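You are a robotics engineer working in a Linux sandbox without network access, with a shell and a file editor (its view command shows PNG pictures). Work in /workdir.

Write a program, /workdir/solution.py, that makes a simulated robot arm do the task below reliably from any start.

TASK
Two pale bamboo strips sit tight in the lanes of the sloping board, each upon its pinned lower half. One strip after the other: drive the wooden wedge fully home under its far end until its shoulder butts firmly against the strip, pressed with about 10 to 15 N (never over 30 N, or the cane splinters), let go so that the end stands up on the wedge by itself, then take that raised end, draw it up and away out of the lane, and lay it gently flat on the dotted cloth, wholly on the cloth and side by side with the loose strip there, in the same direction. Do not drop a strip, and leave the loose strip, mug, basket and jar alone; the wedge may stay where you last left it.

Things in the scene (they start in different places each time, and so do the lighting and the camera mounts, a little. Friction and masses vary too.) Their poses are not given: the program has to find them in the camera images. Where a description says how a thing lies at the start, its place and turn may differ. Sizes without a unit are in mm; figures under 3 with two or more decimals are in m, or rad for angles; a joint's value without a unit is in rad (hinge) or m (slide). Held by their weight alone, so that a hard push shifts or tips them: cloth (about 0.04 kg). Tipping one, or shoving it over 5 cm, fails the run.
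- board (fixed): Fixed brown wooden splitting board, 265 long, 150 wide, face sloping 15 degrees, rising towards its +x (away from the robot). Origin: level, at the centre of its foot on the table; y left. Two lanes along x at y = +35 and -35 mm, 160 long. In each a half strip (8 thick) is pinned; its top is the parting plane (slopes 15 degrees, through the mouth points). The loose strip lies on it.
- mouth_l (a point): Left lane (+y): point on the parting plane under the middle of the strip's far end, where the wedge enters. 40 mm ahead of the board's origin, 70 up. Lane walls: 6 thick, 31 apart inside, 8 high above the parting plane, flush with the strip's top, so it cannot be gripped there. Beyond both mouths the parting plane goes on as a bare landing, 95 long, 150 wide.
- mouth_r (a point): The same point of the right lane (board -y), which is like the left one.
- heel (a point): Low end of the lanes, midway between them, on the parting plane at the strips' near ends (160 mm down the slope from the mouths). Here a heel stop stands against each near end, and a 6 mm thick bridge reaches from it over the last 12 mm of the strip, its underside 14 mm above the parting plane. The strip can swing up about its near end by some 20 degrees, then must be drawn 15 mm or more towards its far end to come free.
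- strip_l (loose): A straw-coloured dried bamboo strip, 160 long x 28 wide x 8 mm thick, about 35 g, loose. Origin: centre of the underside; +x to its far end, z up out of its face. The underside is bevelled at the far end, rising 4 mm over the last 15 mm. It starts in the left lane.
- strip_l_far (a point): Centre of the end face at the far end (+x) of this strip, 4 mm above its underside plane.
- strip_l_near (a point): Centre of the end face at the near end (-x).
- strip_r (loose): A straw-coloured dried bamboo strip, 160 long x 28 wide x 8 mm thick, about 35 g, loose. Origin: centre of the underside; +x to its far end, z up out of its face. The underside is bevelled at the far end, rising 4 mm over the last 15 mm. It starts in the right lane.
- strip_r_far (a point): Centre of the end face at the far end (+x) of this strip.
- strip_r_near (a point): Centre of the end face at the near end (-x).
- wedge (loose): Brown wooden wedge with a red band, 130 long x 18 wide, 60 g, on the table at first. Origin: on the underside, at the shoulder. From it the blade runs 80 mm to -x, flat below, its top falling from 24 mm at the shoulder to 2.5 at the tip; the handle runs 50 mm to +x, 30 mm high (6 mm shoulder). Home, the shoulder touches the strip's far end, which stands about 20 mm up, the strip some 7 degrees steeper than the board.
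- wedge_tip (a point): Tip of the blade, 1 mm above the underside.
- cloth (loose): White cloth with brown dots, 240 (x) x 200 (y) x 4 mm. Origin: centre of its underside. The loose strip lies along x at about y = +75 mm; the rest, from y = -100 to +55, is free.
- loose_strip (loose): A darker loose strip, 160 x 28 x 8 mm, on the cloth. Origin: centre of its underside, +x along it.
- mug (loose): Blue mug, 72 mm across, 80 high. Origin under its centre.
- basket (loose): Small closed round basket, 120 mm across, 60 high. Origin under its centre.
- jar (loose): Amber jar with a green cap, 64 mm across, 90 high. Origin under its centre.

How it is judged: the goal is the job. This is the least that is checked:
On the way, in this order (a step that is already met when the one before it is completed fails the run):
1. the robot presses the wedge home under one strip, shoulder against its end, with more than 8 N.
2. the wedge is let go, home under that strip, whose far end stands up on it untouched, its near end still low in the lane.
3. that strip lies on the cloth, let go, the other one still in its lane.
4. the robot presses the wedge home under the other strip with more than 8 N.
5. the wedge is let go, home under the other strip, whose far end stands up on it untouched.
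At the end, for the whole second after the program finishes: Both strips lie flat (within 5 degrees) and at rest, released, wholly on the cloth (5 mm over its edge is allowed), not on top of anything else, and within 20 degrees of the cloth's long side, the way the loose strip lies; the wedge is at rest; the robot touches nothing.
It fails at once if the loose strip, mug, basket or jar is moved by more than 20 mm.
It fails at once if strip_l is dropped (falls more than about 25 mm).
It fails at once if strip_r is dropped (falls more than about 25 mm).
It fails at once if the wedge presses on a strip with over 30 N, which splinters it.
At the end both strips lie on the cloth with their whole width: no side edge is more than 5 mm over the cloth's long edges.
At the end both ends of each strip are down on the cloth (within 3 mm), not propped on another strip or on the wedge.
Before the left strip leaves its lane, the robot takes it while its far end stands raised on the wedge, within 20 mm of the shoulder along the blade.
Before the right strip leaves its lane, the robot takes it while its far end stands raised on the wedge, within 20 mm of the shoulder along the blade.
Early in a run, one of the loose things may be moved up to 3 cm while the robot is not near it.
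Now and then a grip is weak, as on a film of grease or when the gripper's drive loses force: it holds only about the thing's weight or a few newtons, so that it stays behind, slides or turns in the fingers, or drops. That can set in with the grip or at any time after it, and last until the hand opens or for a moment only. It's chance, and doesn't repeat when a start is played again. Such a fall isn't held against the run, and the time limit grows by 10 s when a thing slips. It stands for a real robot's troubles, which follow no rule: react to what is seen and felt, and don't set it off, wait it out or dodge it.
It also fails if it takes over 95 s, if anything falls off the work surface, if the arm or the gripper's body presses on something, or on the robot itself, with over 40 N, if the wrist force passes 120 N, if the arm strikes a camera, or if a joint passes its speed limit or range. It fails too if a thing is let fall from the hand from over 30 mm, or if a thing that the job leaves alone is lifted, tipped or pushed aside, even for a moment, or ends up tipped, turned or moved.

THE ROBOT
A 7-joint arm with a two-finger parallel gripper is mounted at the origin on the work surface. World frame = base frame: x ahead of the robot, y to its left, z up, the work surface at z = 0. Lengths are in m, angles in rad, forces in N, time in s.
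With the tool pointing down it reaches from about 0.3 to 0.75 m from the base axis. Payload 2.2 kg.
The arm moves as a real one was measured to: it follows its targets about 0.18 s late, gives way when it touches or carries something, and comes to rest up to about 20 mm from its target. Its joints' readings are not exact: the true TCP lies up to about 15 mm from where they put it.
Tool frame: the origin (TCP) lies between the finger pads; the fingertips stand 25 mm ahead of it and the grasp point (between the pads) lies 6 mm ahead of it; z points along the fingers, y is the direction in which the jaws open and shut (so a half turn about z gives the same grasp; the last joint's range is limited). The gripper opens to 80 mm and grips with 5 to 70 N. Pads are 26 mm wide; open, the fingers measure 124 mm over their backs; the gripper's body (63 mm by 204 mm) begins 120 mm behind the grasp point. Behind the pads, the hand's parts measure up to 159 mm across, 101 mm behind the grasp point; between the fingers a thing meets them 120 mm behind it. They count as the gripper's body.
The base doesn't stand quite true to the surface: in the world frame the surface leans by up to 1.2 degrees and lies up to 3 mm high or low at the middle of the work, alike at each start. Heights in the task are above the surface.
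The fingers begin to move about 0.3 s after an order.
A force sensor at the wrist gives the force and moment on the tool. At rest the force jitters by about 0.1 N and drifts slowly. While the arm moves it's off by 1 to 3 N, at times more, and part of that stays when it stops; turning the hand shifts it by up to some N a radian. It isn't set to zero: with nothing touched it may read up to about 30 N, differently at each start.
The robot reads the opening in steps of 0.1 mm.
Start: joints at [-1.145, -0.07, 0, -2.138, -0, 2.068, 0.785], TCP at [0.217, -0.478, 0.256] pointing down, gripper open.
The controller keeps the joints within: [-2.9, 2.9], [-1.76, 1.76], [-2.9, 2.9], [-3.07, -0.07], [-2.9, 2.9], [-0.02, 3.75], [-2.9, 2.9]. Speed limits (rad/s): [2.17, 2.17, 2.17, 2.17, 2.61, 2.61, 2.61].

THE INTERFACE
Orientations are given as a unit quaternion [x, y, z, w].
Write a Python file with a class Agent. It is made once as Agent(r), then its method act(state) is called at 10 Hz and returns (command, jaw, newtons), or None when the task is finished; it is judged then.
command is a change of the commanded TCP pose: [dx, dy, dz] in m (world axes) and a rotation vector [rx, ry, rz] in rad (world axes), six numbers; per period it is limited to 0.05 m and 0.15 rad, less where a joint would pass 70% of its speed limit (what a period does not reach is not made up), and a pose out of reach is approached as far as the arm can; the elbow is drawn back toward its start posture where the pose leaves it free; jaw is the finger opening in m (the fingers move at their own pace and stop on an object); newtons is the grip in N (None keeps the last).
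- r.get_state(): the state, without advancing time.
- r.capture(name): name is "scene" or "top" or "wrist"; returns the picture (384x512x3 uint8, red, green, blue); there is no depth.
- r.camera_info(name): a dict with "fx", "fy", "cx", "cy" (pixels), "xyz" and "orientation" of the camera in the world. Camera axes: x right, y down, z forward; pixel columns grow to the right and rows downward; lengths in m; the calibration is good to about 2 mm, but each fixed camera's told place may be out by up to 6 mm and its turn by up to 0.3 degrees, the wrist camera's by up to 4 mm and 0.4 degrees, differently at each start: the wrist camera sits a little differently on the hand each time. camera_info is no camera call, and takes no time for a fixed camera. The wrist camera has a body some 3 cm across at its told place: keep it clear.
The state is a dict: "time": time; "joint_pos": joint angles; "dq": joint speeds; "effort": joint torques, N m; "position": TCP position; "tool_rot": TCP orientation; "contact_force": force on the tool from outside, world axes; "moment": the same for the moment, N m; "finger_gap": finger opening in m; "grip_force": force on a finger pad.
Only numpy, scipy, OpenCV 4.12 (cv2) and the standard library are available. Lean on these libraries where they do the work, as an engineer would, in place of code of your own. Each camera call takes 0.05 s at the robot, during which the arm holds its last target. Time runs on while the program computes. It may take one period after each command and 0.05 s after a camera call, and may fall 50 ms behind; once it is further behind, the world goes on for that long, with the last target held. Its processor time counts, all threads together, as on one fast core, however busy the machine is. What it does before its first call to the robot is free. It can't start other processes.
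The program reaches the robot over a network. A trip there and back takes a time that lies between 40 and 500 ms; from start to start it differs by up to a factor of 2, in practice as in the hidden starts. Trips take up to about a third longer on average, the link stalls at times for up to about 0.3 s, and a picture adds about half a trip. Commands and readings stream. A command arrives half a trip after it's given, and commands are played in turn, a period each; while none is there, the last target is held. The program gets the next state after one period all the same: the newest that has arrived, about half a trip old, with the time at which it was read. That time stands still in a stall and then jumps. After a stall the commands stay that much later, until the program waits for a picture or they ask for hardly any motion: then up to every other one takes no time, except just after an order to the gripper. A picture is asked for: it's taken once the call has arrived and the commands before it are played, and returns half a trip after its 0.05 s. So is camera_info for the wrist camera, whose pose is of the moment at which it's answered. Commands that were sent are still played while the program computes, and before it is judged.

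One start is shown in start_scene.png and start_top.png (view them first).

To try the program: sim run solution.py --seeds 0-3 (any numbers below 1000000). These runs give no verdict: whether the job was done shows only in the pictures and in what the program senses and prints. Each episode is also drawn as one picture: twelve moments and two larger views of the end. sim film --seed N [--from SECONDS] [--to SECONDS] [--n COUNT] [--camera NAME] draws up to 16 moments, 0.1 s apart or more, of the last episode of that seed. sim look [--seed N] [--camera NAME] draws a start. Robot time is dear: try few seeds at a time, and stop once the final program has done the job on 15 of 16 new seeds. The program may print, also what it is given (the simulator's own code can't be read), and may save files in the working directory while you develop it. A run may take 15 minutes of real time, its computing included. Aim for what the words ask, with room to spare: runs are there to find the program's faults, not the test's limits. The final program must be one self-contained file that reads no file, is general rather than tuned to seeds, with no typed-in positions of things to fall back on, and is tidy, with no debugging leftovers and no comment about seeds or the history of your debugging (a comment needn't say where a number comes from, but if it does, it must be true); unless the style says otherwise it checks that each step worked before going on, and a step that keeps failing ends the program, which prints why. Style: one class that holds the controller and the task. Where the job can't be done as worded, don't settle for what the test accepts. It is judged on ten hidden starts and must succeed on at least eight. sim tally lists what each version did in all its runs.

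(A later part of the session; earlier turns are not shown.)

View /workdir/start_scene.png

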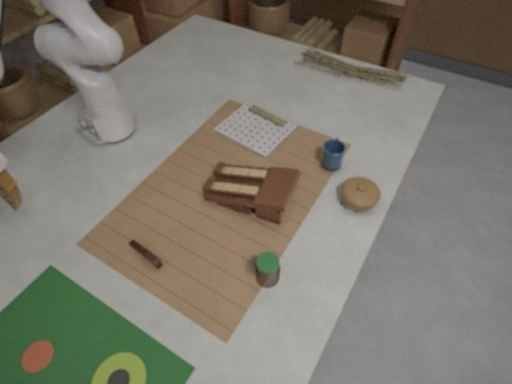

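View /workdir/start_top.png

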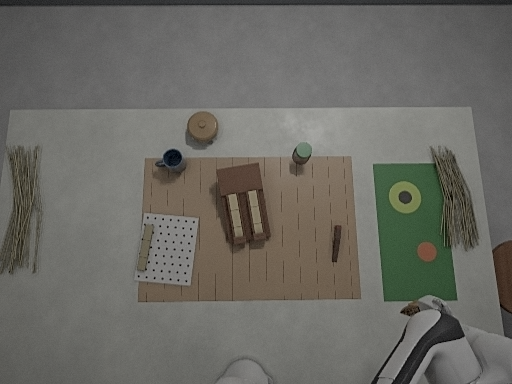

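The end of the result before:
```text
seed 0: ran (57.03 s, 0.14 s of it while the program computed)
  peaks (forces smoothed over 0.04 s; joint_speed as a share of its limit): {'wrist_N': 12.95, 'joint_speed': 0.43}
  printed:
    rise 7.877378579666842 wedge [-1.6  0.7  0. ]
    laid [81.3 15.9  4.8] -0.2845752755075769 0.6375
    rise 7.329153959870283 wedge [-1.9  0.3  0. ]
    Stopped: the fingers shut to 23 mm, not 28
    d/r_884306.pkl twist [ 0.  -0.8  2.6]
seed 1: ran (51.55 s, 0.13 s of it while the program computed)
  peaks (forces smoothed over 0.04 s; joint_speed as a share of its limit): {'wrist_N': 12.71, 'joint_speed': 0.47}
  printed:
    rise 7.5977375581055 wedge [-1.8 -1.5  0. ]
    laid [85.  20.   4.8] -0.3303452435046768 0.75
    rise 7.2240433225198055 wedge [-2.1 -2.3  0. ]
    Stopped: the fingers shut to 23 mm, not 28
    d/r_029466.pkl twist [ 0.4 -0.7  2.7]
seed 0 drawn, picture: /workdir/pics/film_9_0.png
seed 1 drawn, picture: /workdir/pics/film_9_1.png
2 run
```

```bash
cd /workdir; python3 show.py 884306 l; python3 show.py 884306 l 15 37 | awk 'NR%2';python3 show.py 884306 l 55 58; python3 show.py 884306 p
```

View /workdir/m.png

```text
0.0 travel/move                [-288.6 -512.9  242.9] [-4.8 -2.7  1.3 -0.2  0.0 -0.7] [-0.6  5.4 -8.5] 80.5 0
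1.9 travel/move                [ -50.1 -362.6   94.0] [ 0.2 -2.2 80.5 -1.5 -0.2 -2.8] [-0.1  5.2 -8.9] 56.0 0
2.2 settle/wait                [ -60.0 -356.2    9.9] [-9.5  3.9 -3.6 -0.0  0.3 -0.2] [-2.8  5.4 -9.8] 56.0 0
2.6 take_wedge/settle          [ -55.3 -359.7    7.5] [-5.0  0.4 -6.0 -0.1 -0.2 -0.1] [-1.1  5.1 -8.4] 56.0 0
3.2 take_wedge/move            [ -50.5 -361.8    8.8] [-6.4  5.6 26.5 -1.6 -0.6 -4.4] [-1.5  4.9 -8.0] 56.0 0
3.5 settle/wait                [ -46.1 -364.3   -9.9] [-1.9  3.0  7.8 -0.4 -0.2 -0.5] [-1.2  5.8 -9.0] 56.0 0
3.9 take_wedge/settle          [ -45.4 -368.9  -19.6] [-1.2 -1.7 -2.0 -0.1 -0.0 -0.2] [-1.2  5.2 -8.5] 56.0 0
4.7 take_wedge/move            [ -46.3 -368.1  -25.1] [ 7.8 -0.5 24.0 -0.3  0.0  0.2] [-1.3  4.5 -7.6] 48.3 0
5.0 settle/wait                [ -55.0 -366.5  -48.1] [-0.9  0.9  1.0 -0.1  0.1 -0.0] [-1.1  5.1 -8.8] 40.0 0
5.7 take_wedge/settle          [ -56.5 -367.0  -52.4] [-2.3  0.3 -3.2  0.0  0.0 -0.1] [-1.2  5.0 -8.2] 40.0 0
6.4 take_wedge/close_on        [ -54.5 -367.2  -50.4] [-0.4  0.2 -1.2 -0.1 -0.2  0.0] [-1.1  5.2 -8.5] 22.6 0
8.0 bring_wedge/move           [-38.6 -56.0  57.0] [ 12.6 -56.0   2.0   0.0   2.9  -0.5] [-2.8  5.9 -9.0] 15.7 60
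8.3 settle/wait                [-51.9   2.9  52.2] [-1.6  3.0 -2.8 -0.1  0.5  0.5] [-1.9  6.7 -9.5] 15.7 60
8.7 bring_wedge/settle         [-50.8  -0.5  52.2] [-0.8 -0.4 -2.8 -0.2  0.1 -0.0] [-1.7  4.9 -9.3] 15.7 60
9.4 bring_wedge/move           [-34.5   2.6  51.3] [-64.3 -14.6  11.3  -0.5   0.4  -1.8] [-1.9  5.0 -8.6] 15.7 60
9.8 settle/wait                [ 19.6  16.9  44.7] [-10.3  -0.6   4.7  -0.2   0.1   0.2] [-0.4  5.4 -9.4] 15.7 60
10.1 bring_wedge/settle         [ 28.8  16.0  37.4] [-1.1 -1.5 -2.6 -0.2  0.3 -0.1] [-1.5  5.1 -9.5] 15.7 60
11.1 bring_wedge/move           [ 82.2  30.5  42.1] [-33.1  -4.3  23.5  -0.4   1.3  -0.0] [-1.1  5.5 -8.9] 15.7 60
11.4 settle/wait                [ 108.5   33.2   20.6] [-7.3 -1.6  2.0 -0.5  0.1  0.1] [-1.7  4.7 -9.8] 15.7 60
12.7 bring_wedge/settle         [ 113.8   34.0   16.7] [-2.2 -1.1 -1.9  0.1 -0.3 -0.0] [-1.6  5.1 -9.5] 15.7 60
13.8 bring_wedge/touch_down     [ 118.6   35.2   10.9] [ 2.8  0.2  7.3 -0.0  0.1 -0.0] [-0.6 -0.3  0.1] 15.7 60
20.4 drive_wedge                [ 18.5  35.8   3.7] [-0.2  0.8 -0.2  0.1 -0.2 -0.3] [ 12.3   0.6   3.7] 15.7 60
20.6 drive_wedge/wait           [ 18.5  35.8   3.7] [-0.0 -0.0  0.0 -0.0  0.0  0.0] [ 12.7   0.8   3.4] 15.7 60
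21.2 let_wedge_go/open_to       [ 19.7  35.9   4.6] [ 1.1  0.1  0.9  0.0 -0.1  0.0] [ 0.2  0.2  0.8] 22.7 0
21.8 let_wedge_go/move          [ 15.9  34.5  15.0] [ 35.9  -0.5 -21.0  -0.1  -0.2  -0.3] [ 1.2  0.1  0.8] 56.0 0
22.1 settle/wait                [-10.8  38.1  32.8] [ 9.2  3.1 -3.2 -0.0 -0.0  0.3] [-0.3  0.4  0.9] 56.0 0
22.4 let_wedge_go/settle        [-20.1  36.6  35.4] [-0.1  1.6 -0.6  0.1 -0.0  0.3] [ 0.2  0.5  0.9] 56.0 0
23.7 draw_strip/move            [-18.8  32.8  24.6] [ 1.1 -0.8  8.2 -0.2  2.3  0.2] [-1.1 -0.1  1.5] 44.0 0
24.0 settle/wait                [-21.1  33.3  16.1] [-2.1 -0.4 -0.4 -0.2  0.3  0.2] [-0.3  0.1  0.2] 44.0 0
25.3 draw_strip/settle          [-20.5  33.8  15.2] [-1.5  0.0 -1.4 -0.0 -0.0  0.2] [ 0.2 -0.0  0.9] 44.0 0
26.1 draw_strip/close_on        [-19.4  33.7  15.7] [-0.5 -0.1 -0.8  0.1 -0.1 -0.3] [ 0.2  0.0  1.4] 33.9 0
27.8 draw_strip/move            [  1.2  33.4  33.5] [ -8.2  -0.2 -23.8  -0.4  -1.8  -0.2] [-0.3  0.2  0.8] 25.3 35
29.4 travel/move                [ 46.4 -84.4 129.5] [ 43.4 -84.1  54.3  -0.6  -6.9  -3.2] [-0.9 -0.2  0.8] 25.3 35
29.7 settle/wait                [  4.5 -25.6 108.0] [  3.3 -25.5  33.0  -0.1  -2.7  -0.7] [-1.2  0.9  0.3] 25.3 35
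30.4 lay_strip/settle           [-3.9 -4.7 69.7] [-4.0 -4.7 -5.3  0.1 -0.3 -0.2] [-0.1 -0.0  0.5] 25.3 35
31.7 lay_strip/move             [ 40.5  16.0  47.9] [-21.4  -5.2  37.2   0.4   0.5   0.6] [ 0.6  0.4  0.9] 23.0 35
31.8 settle/wait                [ 55.0  17.7  28.7] [-6.8 -3.4 18.0  0.1  0.5  0.3] [ 1.7  0.8  1.2] 23.0 35
32.6 lay_strip/settle           [ 57.9  18.5   6.5] [-4.1 -2.6 -4.2  0.1  0.0  0.3] [-0.4 -0.2  2.7] 23.0 35
33.8 lay_strip/touch_down       [ 59.5  18.2   3.9] [-2.6 -2.8 11.2 -0.1 -0.0  0.2] [ 0.7  0.6  0.2] 23.0 35
34.5 lay_strip/open_to          [ 60.1  18.5   2.9] [-2.0 -2.5  0.2 -0.1 -0.1  0.1] [ 0.0 -0.1  1.2] 31.5 1
35.0 lay_strip/move             [ 61.8  18.6   5.7] [ -0.6  -2.4 -55.3  -0.0  -0.9  -0.3] [-0.3  0.0 -2.7] 44.0 0
35.3 settle/wait                [ 66.7  21.5  43.5] [  4.6   0.6 -17.5  -0.3  -0.2  -0.4] [ 0.1 -0.3 -1.1] 44.0 0
35.6 lay_strip/settle           [ 67.1  21.7  67.0] [ 5.0  0.7  6.0 -0.2 -0.3 -0.3] [ 0.1 -0.3 -2.0] 45.1 0
37.1 travel/move                [-19.1  84.9  74.8] [-30.4  50.4  24.5   0.0   2.4   2.2] [-0.2 -1.7 -1.9] 56.0 0
37.4 settle/wait                [  3.8  29.8  52.1] [-8.4 -4.6  1.8 -0.2  0.3  0.0] [ 0.5 -1.2 -2.5] 56.0 0
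37.8 take_wedge/settle          [  5.4  31.7  47.4] [-7.0 -2.7 -3.0 -0.1 -0.0  0.2] [-0.2  0.5 -1.5] 56.0 0
38.9 take_wedge/move            [ 21.5  34.3  29.9] [-1.7 -0.2 21.7 -0.2 -0.1  0.2] [-0.0  0.4 -1.4] 49.1 0
39.2 settle/wait                [ 20.4  32.5  10.0] [-2.7 -2.0  1.8 -0.2  0.1 -0.0] [-0.9  0.2 -2.6] 40.0 0
39.6 take_wedge/settle          [ 22.1  33.4   6.3] [-1.0 -1.1 -1.9 -0.2  0.0  0.1] [-0.2  0.8 -1.6] 40.0 0
40.3 take_wedge/close_on        [ 24.3  36.2   7.8] [ 1.1  1.5 -0.5  0.0 -0.2  0.2] [-0.4  0.5 -2.0] 23.4 0
41.7 bring_wedge/move           [ 95.1 -25.4  37.2] [-21.2   9.9  18.3  -0.6   1.1  -0.3] [ 0.2 -0.0 -3.2] 14.6 60
42.0 settle/wait                [112.2 -42.2  21.2] [-4.5 -6.9  2.3 -0.8  0.2 -0.5] [-0.3 -0.0 -3.4] 14.6 60
43.3 bring_wedge/settle         [113.8 -34.8  14.9] [-3.0  0.4 -4.0 -0.4 -0.1 -0.1] [-0.2  0.4 -2.3] 14.6 60
44.6 bring_wedge/touch_down     [119.5 -34.8  12.2] [ 2.6  0.2  9.8 -0.1 -0.3 -0.2] [ 0.5 -0.3  1.0] 14.6 60
50.0 drive_wedge                [ 20.8 -34.8   5.9] [ 1.1  0.2  0.2  0.0 -0.3 -0.1] [12.1 -1.1  4.2] 14.7 60
50.2 drive_wedge/wait           [ 20.8 -34.8   5.9] [-0.0  0.0  0.0 -0.0  0.0  0.0] [12.1 -1.2  4.3] 14.7 60
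50.7 let_wedge_go/open_to       [ 22.0 -34.7   6.7] [ 1.1  0.1  0.7  0.0 -0.1 -0.0] [ 2.0 -0.1  1.6] 14.6 60
51.4 let_wedge_go/move          [ 18.5 -34.3  12.6] [ 38.4   0.7 -23.4  -0.0  -0.3  -0.0] [ 1.1  0.0  0.4] 56.0 0
51.7 settle/wait                [ -4.4 -36.2  30.1] [15.6 -1.1 -5.9 -0.2 -0.1  0.3] [-0.2 -0.1  1.3] 56.0 0
52.0 let_wedge_go/settle        [-19.3 -36.5  35.6] [ 0.7 -1.4 -0.4 -0.2 -0.0  0.3] [-0.2 -0.4  0.9] 56.0 0
53.2 draw_strip/move            [-19.5 -33.4  24.4] [ 0.5  1.2  7.9 -0.1  2.4  0.1] [ 0.6  0.1  0.6] 44.0 0
53.5 settle/wait                [-20.7 -35.9  15.4] [-1.6 -1.3 -1.1 -0.1  0.3  0.2] [ 0.4 -0.4  0.8] 44.0 0
54.8 draw_strip/settle          [-20.0 -34.3  15.3] [-1.0  0.3 -1.3  0.0 -0.1 -0.0] [ 0.5 -0.0  1.1] 44.0 0
55.5 draw_strip/close_on        [-19.1 -34.7  15.7] [-0.3 -0.1 -0.9  0.0 -0.1 -0.0] [ 0.4  0.5  1.0] 28.3 0
55.6                            [-19.0 -34.5  15.7] [-0.1  0.1 -0.8  0.0 -0.1 -0.0] [ 0.1 -0.1  0.6] 23.0 35
15.0 drive_wedge                [ 103.5   36.0    8.5] [11.6  0.9  0.2  0.1  0.0 -0.1] [ 1.0 -0.1  3.1] 15.7 60
15.2 drive_wedge                [ 99.2  35.9   8.1] [17.2  0.9  0.2  0.0 -0.0 -0.0] [ 1.4 -0.1  2.9] 15.7 60
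15.4 drive_wedge                [ 94.9  35.6   8.1] [22.6  0.7  1.2 -0.1 -0.7  0.1] [ 1.9 -0.2  3.2] 15.7 60
15.6 drive_wedge                [ 86.8  35.7   7.7] [24.2  0.7  1.9 -0.1 -1.0  0.2] [ 2.3  0.3  3.1] 15.7 60
15.8 drive_wedge                [ 77.0  34.4   6.9] [24.3 -0.6  2.0 -0.0 -1.1  0.2] [ 1.6  0.2  3.4] 15.7 60
16.0 drive_wedge                [ 67.5  33.4   6.1] [24.6 -1.6  2.2  0.0 -1.3  0.1] [ 2.3 -0.0  3.5] 15.7 60
16.2 drive_wedge                [ 57.5  33.5   5.3] [24.9 -1.5  1.4  0.1 -0.9  0.2] [ 1.7 -0.1  3.4] 15.7 60
16.4 drive_wedge                [ 49.1  34.5   4.6] [25.0 -0.6  0.7  0.1 -0.5  0.2] [ 1.3 -0.7  3.5] 15.7 60
16.6 drive_wedge                [ 37.6  37.2   4.5] [17.5  2.2  0.6  0.0 -0.4  0.5] [ 1.3  0.2  3.1] 15.7 60
16.8 drive_wedge                [ 27.8  38.2   4.1] [ 9.1  3.1  0.2  0.0 -0.1  0.4] [ 1.2  0.2  2.5] 15.7 60
17.0 drive_wedge                [ 22.0  36.9   3.6] [ 3.4  1.9 -0.3 -0.0  0.2  0.1] [ 1.2 -0.1  2.9] 15.7 60
17.2 drive_wedge                [ 19.4  36.0   3.3] [ 0.9  1.0 -0.6 -0.0  0.3 -0.2] [ 2.9  0.2  2.6] 15.7 60
17.4 drive_wedge                [ 19.3  35.9   3.3] [ 0.7  0.9 -0.6  0.0  0.2 -0.3] [ 4.4  0.2  3.2] 15.7 60
17.6 drive_wedge                [ 19.1  35.9   3.5] [ 0.4  0.9 -0.4  0.1  0.0 -0.3] [ 6.1  0.1  3.3] 15.7 60
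17.8 drive_wedge                [ 18.9  35.9   3.6] [ 0.2  0.9 -0.3  0.1 -0.1 -0.3] [ 7.8  0.2  4.1] 15.7 60
18.0 drive_wedge                [ 18.8  35.9   3.6] [ 0.0  0.9 -0.3  0.1 -0.2 -0.3] [ 9.8  0.0  4.6] 15.7 60
18.2 drive_wedge                [ 18.7  35.9   3.6] [-0.1  0.8 -0.3  0.1 -0.2 -0.3] [ 10.8   0.0   4.5] 15.7 60
18.4 drive_wedge                [ 18.6  35.9   3.6] [-0.1  0.8 -0.3  0.1 -0.2 -0.3] [ 11.2   0.1   4.5] 15.7 60
18.6 drive_wedge                [ 18.6  35.9   3.6] [-0.2  0.8 -0.3  0.1 -0.2 -0.3] [ 11.5   0.1   4.5] 15.7 60
18.8 drive_wedge                [ 18.6  35.9   3.6] [-0.2  0.8 -0.2  0.1 -0.2 -0.3] [ 11.7   0.3   4.3] 15.7 60
19.0 drive_wedge                [ 18.6  35.9   3.7] [-0.2  0.8 -0.2  0.1 -0.2 -0.3] [ 11.9   0.2   3.9] 15.7 60
19.2 drive_wedge                [ 18.6  35.9   3.7] [-0.2  0.8 -0.2  0.1 -0.2 -0.3] [ 12.2   0.3   4.0] 15.7 60
19.4 drive_wedge                [ 18.6  35.9   3.7] [-0.2  0.8 -0.2  0.1 -0.2 -0.3] [ 11.9   0.4   3.9] 15.7 60
19.6 drive_wedge                [ 18.6  35.9   3.7] [-0.2  0.8 -0.2  0.1 -0.2 -0.3] [ 11.8   0.5   3.9] 15.7 60
19.8 drive_wedge                [ 18.6  35.9   3.7] [-0.2  0.8 -0.2  0.1 -0.2 -0.3] [ 11.9   0.4   3.7] 15.7 60
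20.0 drive_wedge                [ 18.6  35.9   3.7] [-0.2  0.8 -0.2  0.1 -0.2 -0.3] [ 11.8   0.4   3.9] 15.7 60
20.2 drive_wedge                [ 18.6  35.9   3.7] [-0.2  0.8 -0.2  0.1 -0.2 -0.3] [ 12.0   0.4   3.9] 15.7 60
20.4 drive_wedge                [ 18.5  35.8   3.7] [-0.2  0.8 -0.2  0.1 -0.2 -0.3] [ 12.3   0.6   3.7] 15.7 60
20.6 drive_wedge/wait           [ 18.5  35.8   3.7] [-0.0 -0.0  0.0 -0.0  0.0  0.0] [ 12.7   0.8   3.4] 15.7 60
20.8 let_wedge_go/open_to       [ 19.7  35.9   4.6] [ 1.1  0.1  0.9  0.0 -0.1  0.0] [ 1.7 -0.1  1.2] 15.7 60
21.0 let_wedge_go/open_to       [ 19.7  35.9   4.6] [ 1.1  0.1  0.9  0.0 -0.1  0.0] [ 1.9  0.0  1.0] 15.7 60
21.2 let_wedge_go/open_to       [ 19.7  35.9   4.6] [ 1.1  0.1  0.9  0.0 -0.1  0.0] [ 0.2  0.2  0.8] 22.7 0
21.4 let_wedge_go/move          [ 19.7  35.9   4.6] [  3.4   0.7 -13.8   0.1  -0.8  -0.2] [ 0.0  0.3  1.2] 42.2 0
21.6 let_wedge_go/move          [ 19.0  35.7   4.8] [ 24.5   0.7 -26.4   0.1  -0.9  -0.2] [-0.0  0.2  0.0] 55.4 0
21.8 let_wedge_go/move          [ 15.9  34.5  15.0] [ 35.9  -0.5 -21.0  -0.1  -0.2  -0.3] [ 1.2  0.1  0.8] 56.0 0
22.0 settle/wait                [  0.3  37.4  28.7] [20.2  2.4 -7.3 -0.0 -0.1  0.2] [-0.3  0.4  1.7] 56.0 0
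22.1 let_wedge_go/settle        [-11.5  38.1  33.0] [ 8.5  3.2 -3.0 -0.0 -0.0  0.3] [-0.7  0.4  0.7] 56.0 0
22.4 let_wedge_go/settle        [-20.1  36.6  35.4] [-0.1  1.6 -0.6  0.1 -0.0  0.3] [ 0.2  0.5  0.9] 56.0 0
22.9 draw_strip/move            [-19.8  35.8  35.6] [ 0.1  1.4  1.3  0.1  0.8  0.3] [ 0.2  0.5  0.9] 56.0 0
23.1 draw_strip/move            [-19.4  35.6  35.5] [ 1.2  1.3  6.2  0.1  2.6  0.2] [ 0.1  0.1  1.0] 56.0 0
23.3 draw_strip/move            [-17.6  33.9  33.5] [ 3.2 -0.0 10.1 -0.0  3.8  0.1] [ 0.0  0.4  1.2] 48.3 0
23.5 draw_strip/move            [-17.2  32.6  29.4] [ 3.4 -1.1 11.0 -0.2  3.8  0.0] [ 0.1 -0.0  0.9] 44.1 0
23.7 draw_strip/move            [-18.8  32.8  24.6] [ 1.1 -0.8  8.2 -0.2  2.3  0.2] [-1.1 -0.1  1.5] 44.0 0
23.9 settle/wait                [-20.4  33.1  19.3] [-1.2 -0.5  2.8 -0.2  0.7  0.2] [-0.0 -0.0  1.0] 44.0 0
24.1 draw_strip/settle          [-21.3  33.4  15.1] [-2.3 -0.3 -1.4 -0.1  0.2  0.3] [-0.2  0.1 -0.1] 44.0 0
24.1 draw_strip/settle          [-21.3  33.4  15.1] [-2.3 -0.3 -1.4 -0.1  0.2  0.3] [-0.2  0.1 -0.1] 44.0 0
24.5 draw_strip/settle          [-20.7  33.7  15.1] [-1.7 -0.1 -1.5 -0.1  0.0  0.3] [ 0.2 -0.1  0.4] 44.0 0
24.7 draw_strip/settle          [-20.5  33.8  15.2] [-1.6  0.0 -1.4 -0.0 -0.0  0.3] [ 0.2  0.0  0.8] 44.0 0
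24.9 draw_strip/settle          [-20.5  33.8  15.2] [-1.5  0.0 -1.4 -0.0 -0.0  0.3] [ 0.1  0.1  0.7] 44.0 0
25.1 draw_strip/settle          [-20.5  33.8  15.2] [-1.5  0.0 -1.4 -0.0 -0.0  0.3] [ 0.1  0.1  0.6] 44.0 0
25.3 draw_strip/settle          [-20.5  33.8  15.2] [-1.5  0.0 -1.4 -0.0 -0.0  0.2] [ 0.2 -0.0  0.9] 44.0 0
25.5 draw_strip/close_on        [-20.4  33.7  15.2] [-1.5 -0.1 -1.4  0.0  0.0  0.1] [ 0.2  0.1  0.9] 44.0 0
25.7 draw_strip/close_on        [-20.4  33.6  15.2] [-1.5 -0.1 -1.4  0.1  0.0 -0.1] [ 0.0  0.0  0.9] 44.0 0
25.9 draw_strip/close_on        [-20.2  33.6  15.3] [-1.3 -0.2 -1.3  0.1  0.0 -0.2] [ 0.0  0.1  1.0] 44.0 0
26.1 draw_strip/close_on        [-19.4  33.7  15.7] [-0.5 -0.1 -0.8  0.1 -0.1 -0.3] [ 0.2  0.0  1.4] 33.9 0
26.3 draw_strip/move            [-19.0  33.8  15.9] [ 0.4 -0.0 -1.9  0.2  0.4 -0.3] [-0.2  0.4  0.6] 25.3 35
26.5 draw_strip/move            [-19.0  33.8  15.9] [ 1.5 -0.0 -5.1  0.2  1.8 -0.3] [-0.2  0.4  0.8] 25.3 35
26.7 draw_strip/move            [-18.6  33.9  16.5] [ 3.2  0.2 -8.9  0.1  3.5 -0.2] [-1.0  0.2  0.1] 25.3 35
26.9 draw_strip/move            [-14.3  34.2  22.1] [-1.4  0.5 -6.1 -0.1  3.1 -0.1] [-0.3  0.5  0.2] 25.3 35
26.9 draw_strip/move            [-13.6  34.2  23.0] [-10.5   0.5  -7.4  -0.1   2.9  -0.1] [-0.0  0.3  0.2] 25.3 35
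27.3 draw_strip/move            [-12.1  34.9  28.7] [-16.1   1.3  -3.1  -0.4   0.3   0.1] [ 0.1  0.5  0.2] 25.3 35
27.5 draw_strip/move            [-9.6 34.1 29.8] [-15.2   0.5  -6.2  -0.2   0.0  -0.1] [-0.6  0.6  0.5] 25.3 35
27.7 draw_strip/move            [-1.8 33.4 32.9] [-10.5  -0.2 -20.5  -0.3  -1.5  -0.2] [-0.4  0.3  0.1] 25.3 35
27.9 travel/move                [ 186.9 -309.3  101.5] [  2.2  -4.4 -25.2  -0.8  -2.0  -0.3] [-0.3  0.1  0.4] 25.3 35
28.1 travel/move                [ 188.8 -310.1  105.4] [ 19.4 -31.5 -26.0  -1.0  -3.5  -1.3] [ 0.3  0.1 -0.4] 25.3 35
28.3 travel/move                [ 189.6 -310.1  119.3] [ 46.8 -77.0 -15.0  -1.3  -6.2  -3.0] [ 0.0 -0.1  0.9] 25.3 35
28.4 travel/move                [ 187.5 -306.4  126.5] [  77.8 -130.8   -7.7   -1.7  -10.5   -5.2] [-0.5 -0.5  1.2] 25.3 35
28.7 travel/move                [ 167.6 -273.1  129.1] [  94.3 -159.0   -4.5   -2.1  -12.4   -5.6] [ 0.4 -0.9  0.1] 25.3 35
28.9 travel/move                [ 142.3 -227.0  132.3] [ 103.2 -170.6   -0.9   -2.5  -13.8   -5.5] [-0.1 -0.5  0.7] 25.3 35
29.1 travel/move                [ 109.9 -176.3  131.6] [  92.0 -154.3   30.3   -2.3  -12.4   -4.9] [ 0.0 -0.1  1.0] 25.3 35
29.3 travel/move                [  68.9 -115.9  129.8] [  63.4 -112.8   51.3   -1.0   -9.2   -4.1] [-0.9  0.4  0.7] 25.3 35
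29.5 settle/wait                [ 26.8 -56.9 129.1] [ 24.7 -56.7  54.0  -0.2  -4.9  -2.2] [-1.4  1.6  1.9] 25.3 35
29.7 settle/wait                [  4.5 -25.6 108.0] [  3.3 -25.5  33.0  -0.1  -2.7  -0.7] [-1.2  0.9  0.3] 25.3 35
29.9 lay_strip/settle           [ -6.4 -10.3  76.9] [ -6.7 -10.3   1.9  -0.1  -0.7  -0.1] [-0.5  0.5 -0.6] 25.3 35
30.1 lay_strip/settle           [-6.8 -6.1 67.5] [-6.8 -6.0 -7.5 -0.1 -0.1 -0.1] [ 0.0 -0.3  0.2] 25.3 35
30.1 lay_strip/settle           [-5.9 -5.5 68.2] [-5.9 -5.5 -6.8  0.0 -0.1 -0.1] [-0.4 -0.0  1.0] 25.3 35
30.9 lay_strip/move             [  0.2   3.9  70.5] [-5.3 -3.7 -1.1  0.2 -0.6 -0.2] [-0.5 -0.2  1.1] 25.3 35
31.2 lay_strip/move             [  0.9   4.4  71.1] [-25.4  -8.1  14.5   0.3  -0.6   0.6] [-0.8 -0.4  0.5] 23.0 35
31.4 lay_strip/move             [ 10.6   9.6  71.8] [-44.0  -9.8  35.1   0.6  -1.0   1.5] [-1.3 -0.1  1.3] 23.0 35
31.6 lay_strip/move             [ 29.4  14.1  57.8] [-32.6  -7.1  43.0   0.5   0.1   1.1] [-0.9 -0.3  1.2] 23.0 35
31.8 settle/wait                [ 51.2  17.4  35.6] [-10.6  -3.7  24.9   0.2   0.6   0.3] [ 0.8  1.4  0.9] 23.0 35
31.8 settle/wait                [ 55.0  17.7  28.7] [-6.8 -3.4 18.0  0.1  0.5  0.3] [ 1.7  0.8  1.2] 23.0 35
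32.2 lay_strip/settle           [ 57.9  18.5   6.5] [-4.1 -2.5 -4.2  0.1  0.0  0.3] [-0.4 -0.2  2.8] 23.0 35
32.4 lay_strip/settle           [ 57.9  18.5   6.5] [-4.1 -2.5 -4.2  0.1  0.0  0.3] [-0.5 -0.2  2.8] 23.0 35
32.6 lay_strip/settle           [ 57.9  18.5   6.5] [-4.1 -2.6 -4.2  0.1  0.0  0.3] [-0.4 -0.2  2.7] 23.0 35
32.8 lay_strip/touch_down       [ 58.0  18.5   6.6] [-4.0 -2.5 -1.1  0.1  0.0  0.3] [-0.5 -0.1  0.3] 23.0 35
33.0 lay_strip/touch_down       [ 58.3  18.6   6.8] [-3.8 -2.5  2.1  0.1  0.0  0.3] [-1.0 -0.0  0.2] 23.0 35
33.2 lay_strip/touch_down       [ 59.0  18.9   7.3] [-3.1 -2.2  5.6  0.1 -0.1  0.3] [-0.6  0.2  0.1] 23.0 35
33.4 lay_strip/touch_down       [ 59.3  19.1   7.5] [-2.9 -1.9  8.8 -0.0 -0.2  0.4] [-0.7  0.3  0.1] 23.0 35
33.6 lay_strip/touch_down       [ 59.4  19.1   6.9] [-2.7 -1.9 11.2 -0.0 -0.2  0.3] [-0.3  0.1  0.1] 23.0 35
33.8 lay_strip/touch_down       [ 59.5  18.2   3.9] [-2.6 -2.8 11.2 -0.1 -0.0  0.2] [ 0.7  0.6  0.2] 23.0 35
34.0 lay_strip/open_to          [ 59.6  18.3   2.6] [-2.5 -2.7 -0.0 -0.1 -0.1  0.1] [-0.9 -0.3  4.2] 23.0 37
34.2 lay_strip/open_to          [ 59.6  18.3   2.6] [-2.5 -2.6 -0.1 -0.1 -0.1  0.2] [-1.0 -0.4  4.4] 23.0 37
34.4 lay_strip/open_to          [ 59.8  18.5   2.7] [-2.3 -2.5  0.0 -0.1 -0.1  0.2] [-1.3 -0.7  3.2] 24.3 21
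34.6 lay_strip/move             [ 60.5  18.1   3.0] [-1.6 -2.9 -5.7 -0.1 -0.3  0.0] [-0.2 -0.2  1.1] 40.8 1
34.8 lay_strip/move             [ 60.7  17.8   3.0] [ -1.7  -3.2 -37.5   0.0  -0.7  -0.2] [ 0.2  0.3  0.9] 43.9 1
35.0 lay_strip/move             [ 61.8  18.6   5.7] [ -0.6  -2.4 -55.3  -0.0  -0.9  -0.3] [-0.3  0.0 -2.7] 44.0 0
35.2 settle/wait                [ 65.2  20.6  25.1] [  3.1  -0.3 -35.9  -0.3  -0.4  -0.4] [ 0.8 -0.2 -2.5] 44.0 0
35.4 lay_strip/settle           [ 67.2  21.8  59.0] [ 5.1  0.9 -2.0 -0.2 -0.2 -0.4] [ 0.7  0.3 -0.6] 44.0 0
35.6 lay_strip/settle           [ 67.1  21.7  67.0] [ 5.0  0.7  6.0 -0.2 -0.3 -0.3] [ 0.1 -0.3 -2.0] 45.1 0
36.0 travel/move                [-180.0  325.4   51.3] [ -6.5  13.7 -12.1  -0.1   0.3   0.2] [-0.3 -0.2 -1.2] 56.0 0
36.2 travel/move                [-179.8  324.0   50.8] [-37.8  43.7 -55.0  -0.0   1.8   1.2] [-0.6  0.5 -2.0] 56.0 0
36.4 travel/move                [-165.8  309.7   63.9] [-66.7  98.4 -30.5   0.1   4.6   3.3] [-1.6  0.8 -3.2] 56.0 0
36.6 travel/move                [-128.3  276.5   97.4] [-75.0 137.8  16.0   0.7   5.8   4.5] [-0.9  2.2 -0.3] 56.0 0
36.8 travel/move                [-79.8 202.4  96.7] [-66.1 125.8  26.8   0.9   5.4   4.1] [ 0.0  0.1 -1.0] 56.0 0
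55.0 draw_strip/close_on        [-19.9 -34.7  15.3] [-1.0 -0.2 -1.3  0.0 -0.1 -0.0] [ 0.1  0.3  1.0] 44.0 0
55.1 draw_strip/close_on        [-19.9 -34.8  15.3] [-1.0 -0.3 -1.3  0.0 -0.1 -0.0] [ 0.1  0.1  1.0] 44.0 0
55.2 draw_strip/close_on        [-19.9 -34.8  15.3] [-1.0 -0.3 -1.3 -0.0 -0.1 -0.0] [ 0.2  0.2  0.9] 44.0 0
55.3 draw_strip/close_on        [-19.9 -34.8  15.3] [-1.0 -0.3 -1.3 -0.0 -0.1 -0.0] [ 0.2  0.2  0.9] 44.0 0
55.4 draw_strip/close_on        [-19.6 -34.8  15.4] [-0.7 -0.3 -1.1  0.0 -0.1 -0.0] [ 0.2  0.1  0.9] 37.9 0
55.5 draw_strip/close_on        [-19.1 -34.7  15.7] [-0.3 -0.1 -0.9  0.0 -0.1 -0.0] [ 0.4  0.5  1.0] 28.3 0
55.6                            [-19.0 -34.5  15.7] [-0.1  0.1 -0.8  0.0 -0.1 -0.0] [ 0.1 -0.1  0.6] 23.0 35
1 0.0 calibrate 0.84 [-1.6  3.5 -0.2] [-0.1 -0.0  0.3]
2 2.9 see_wedge 0.88 [ 522.2 -391.5    1.5] [-15.8   0.0  -0.0]
3 4.2 see_wedge 0.91 [ 520.9 -391.4    0.5] [-15.9   0.1  -0.0]
4 9.0 see_board 0.97 [661.5 -41.1  78.1] [ -8.6 -15.4  -0.6]
5 10.4 see_board 0.76 [661.6 -45.3  76.8] [ -8.5 -15.3  -0.6]
7 22.8 see_board 0.92 [659.9 -43.7  76.4] [-11.2 -14.7  -0.4]
7 22.8 see_raised_strip 0.95 [ 515.3   19.7   35.7] [-11.3 -22.2  -0.7]
7 22.8 see_raised_strip 0.91 [ 515.2   19.7   35.6] [-11.3 -22.0  -0.7]
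7 22.8 see_raised_strip 1.00 [ 515.2   19.7   35.5] [-11.3 -22.7  -0.7]
8 30.9 see_cloth 0.92 [ 472.3  292.5    9.2] [-2.2 -0.1 -0.1]
9 35.9 lay_strip 0.64 [ 554.1  305.3   14.1] [-2.5 -0.1 -0.1]
10 38.1 see_board 0.98 [660.2 -44.3  76.9] [-11.0 -14.9  -0.8]
10 38.1 see_wedge 0.43 [667.9 -10.4  77.0] [-11.2 -14.6  -0.3]
12 52.3 see_board 0.85 [659.8 -45.5  75.6] [-10.9 -14.9  -0.9]
12 52.3 see_raised_strip 0.95 [501.7 -49.3  35.5] [-10.9 -22.1  -0.2]
12 52.3 see_raised_strip 0.91 [501.6 -49.3  35.4] [-11.0 -21.9  -0.2]
12 52.3 see_raised_strip 0.88 [501.2 -49.2  35.3] [-10.9 -24.0  -0.2]
```

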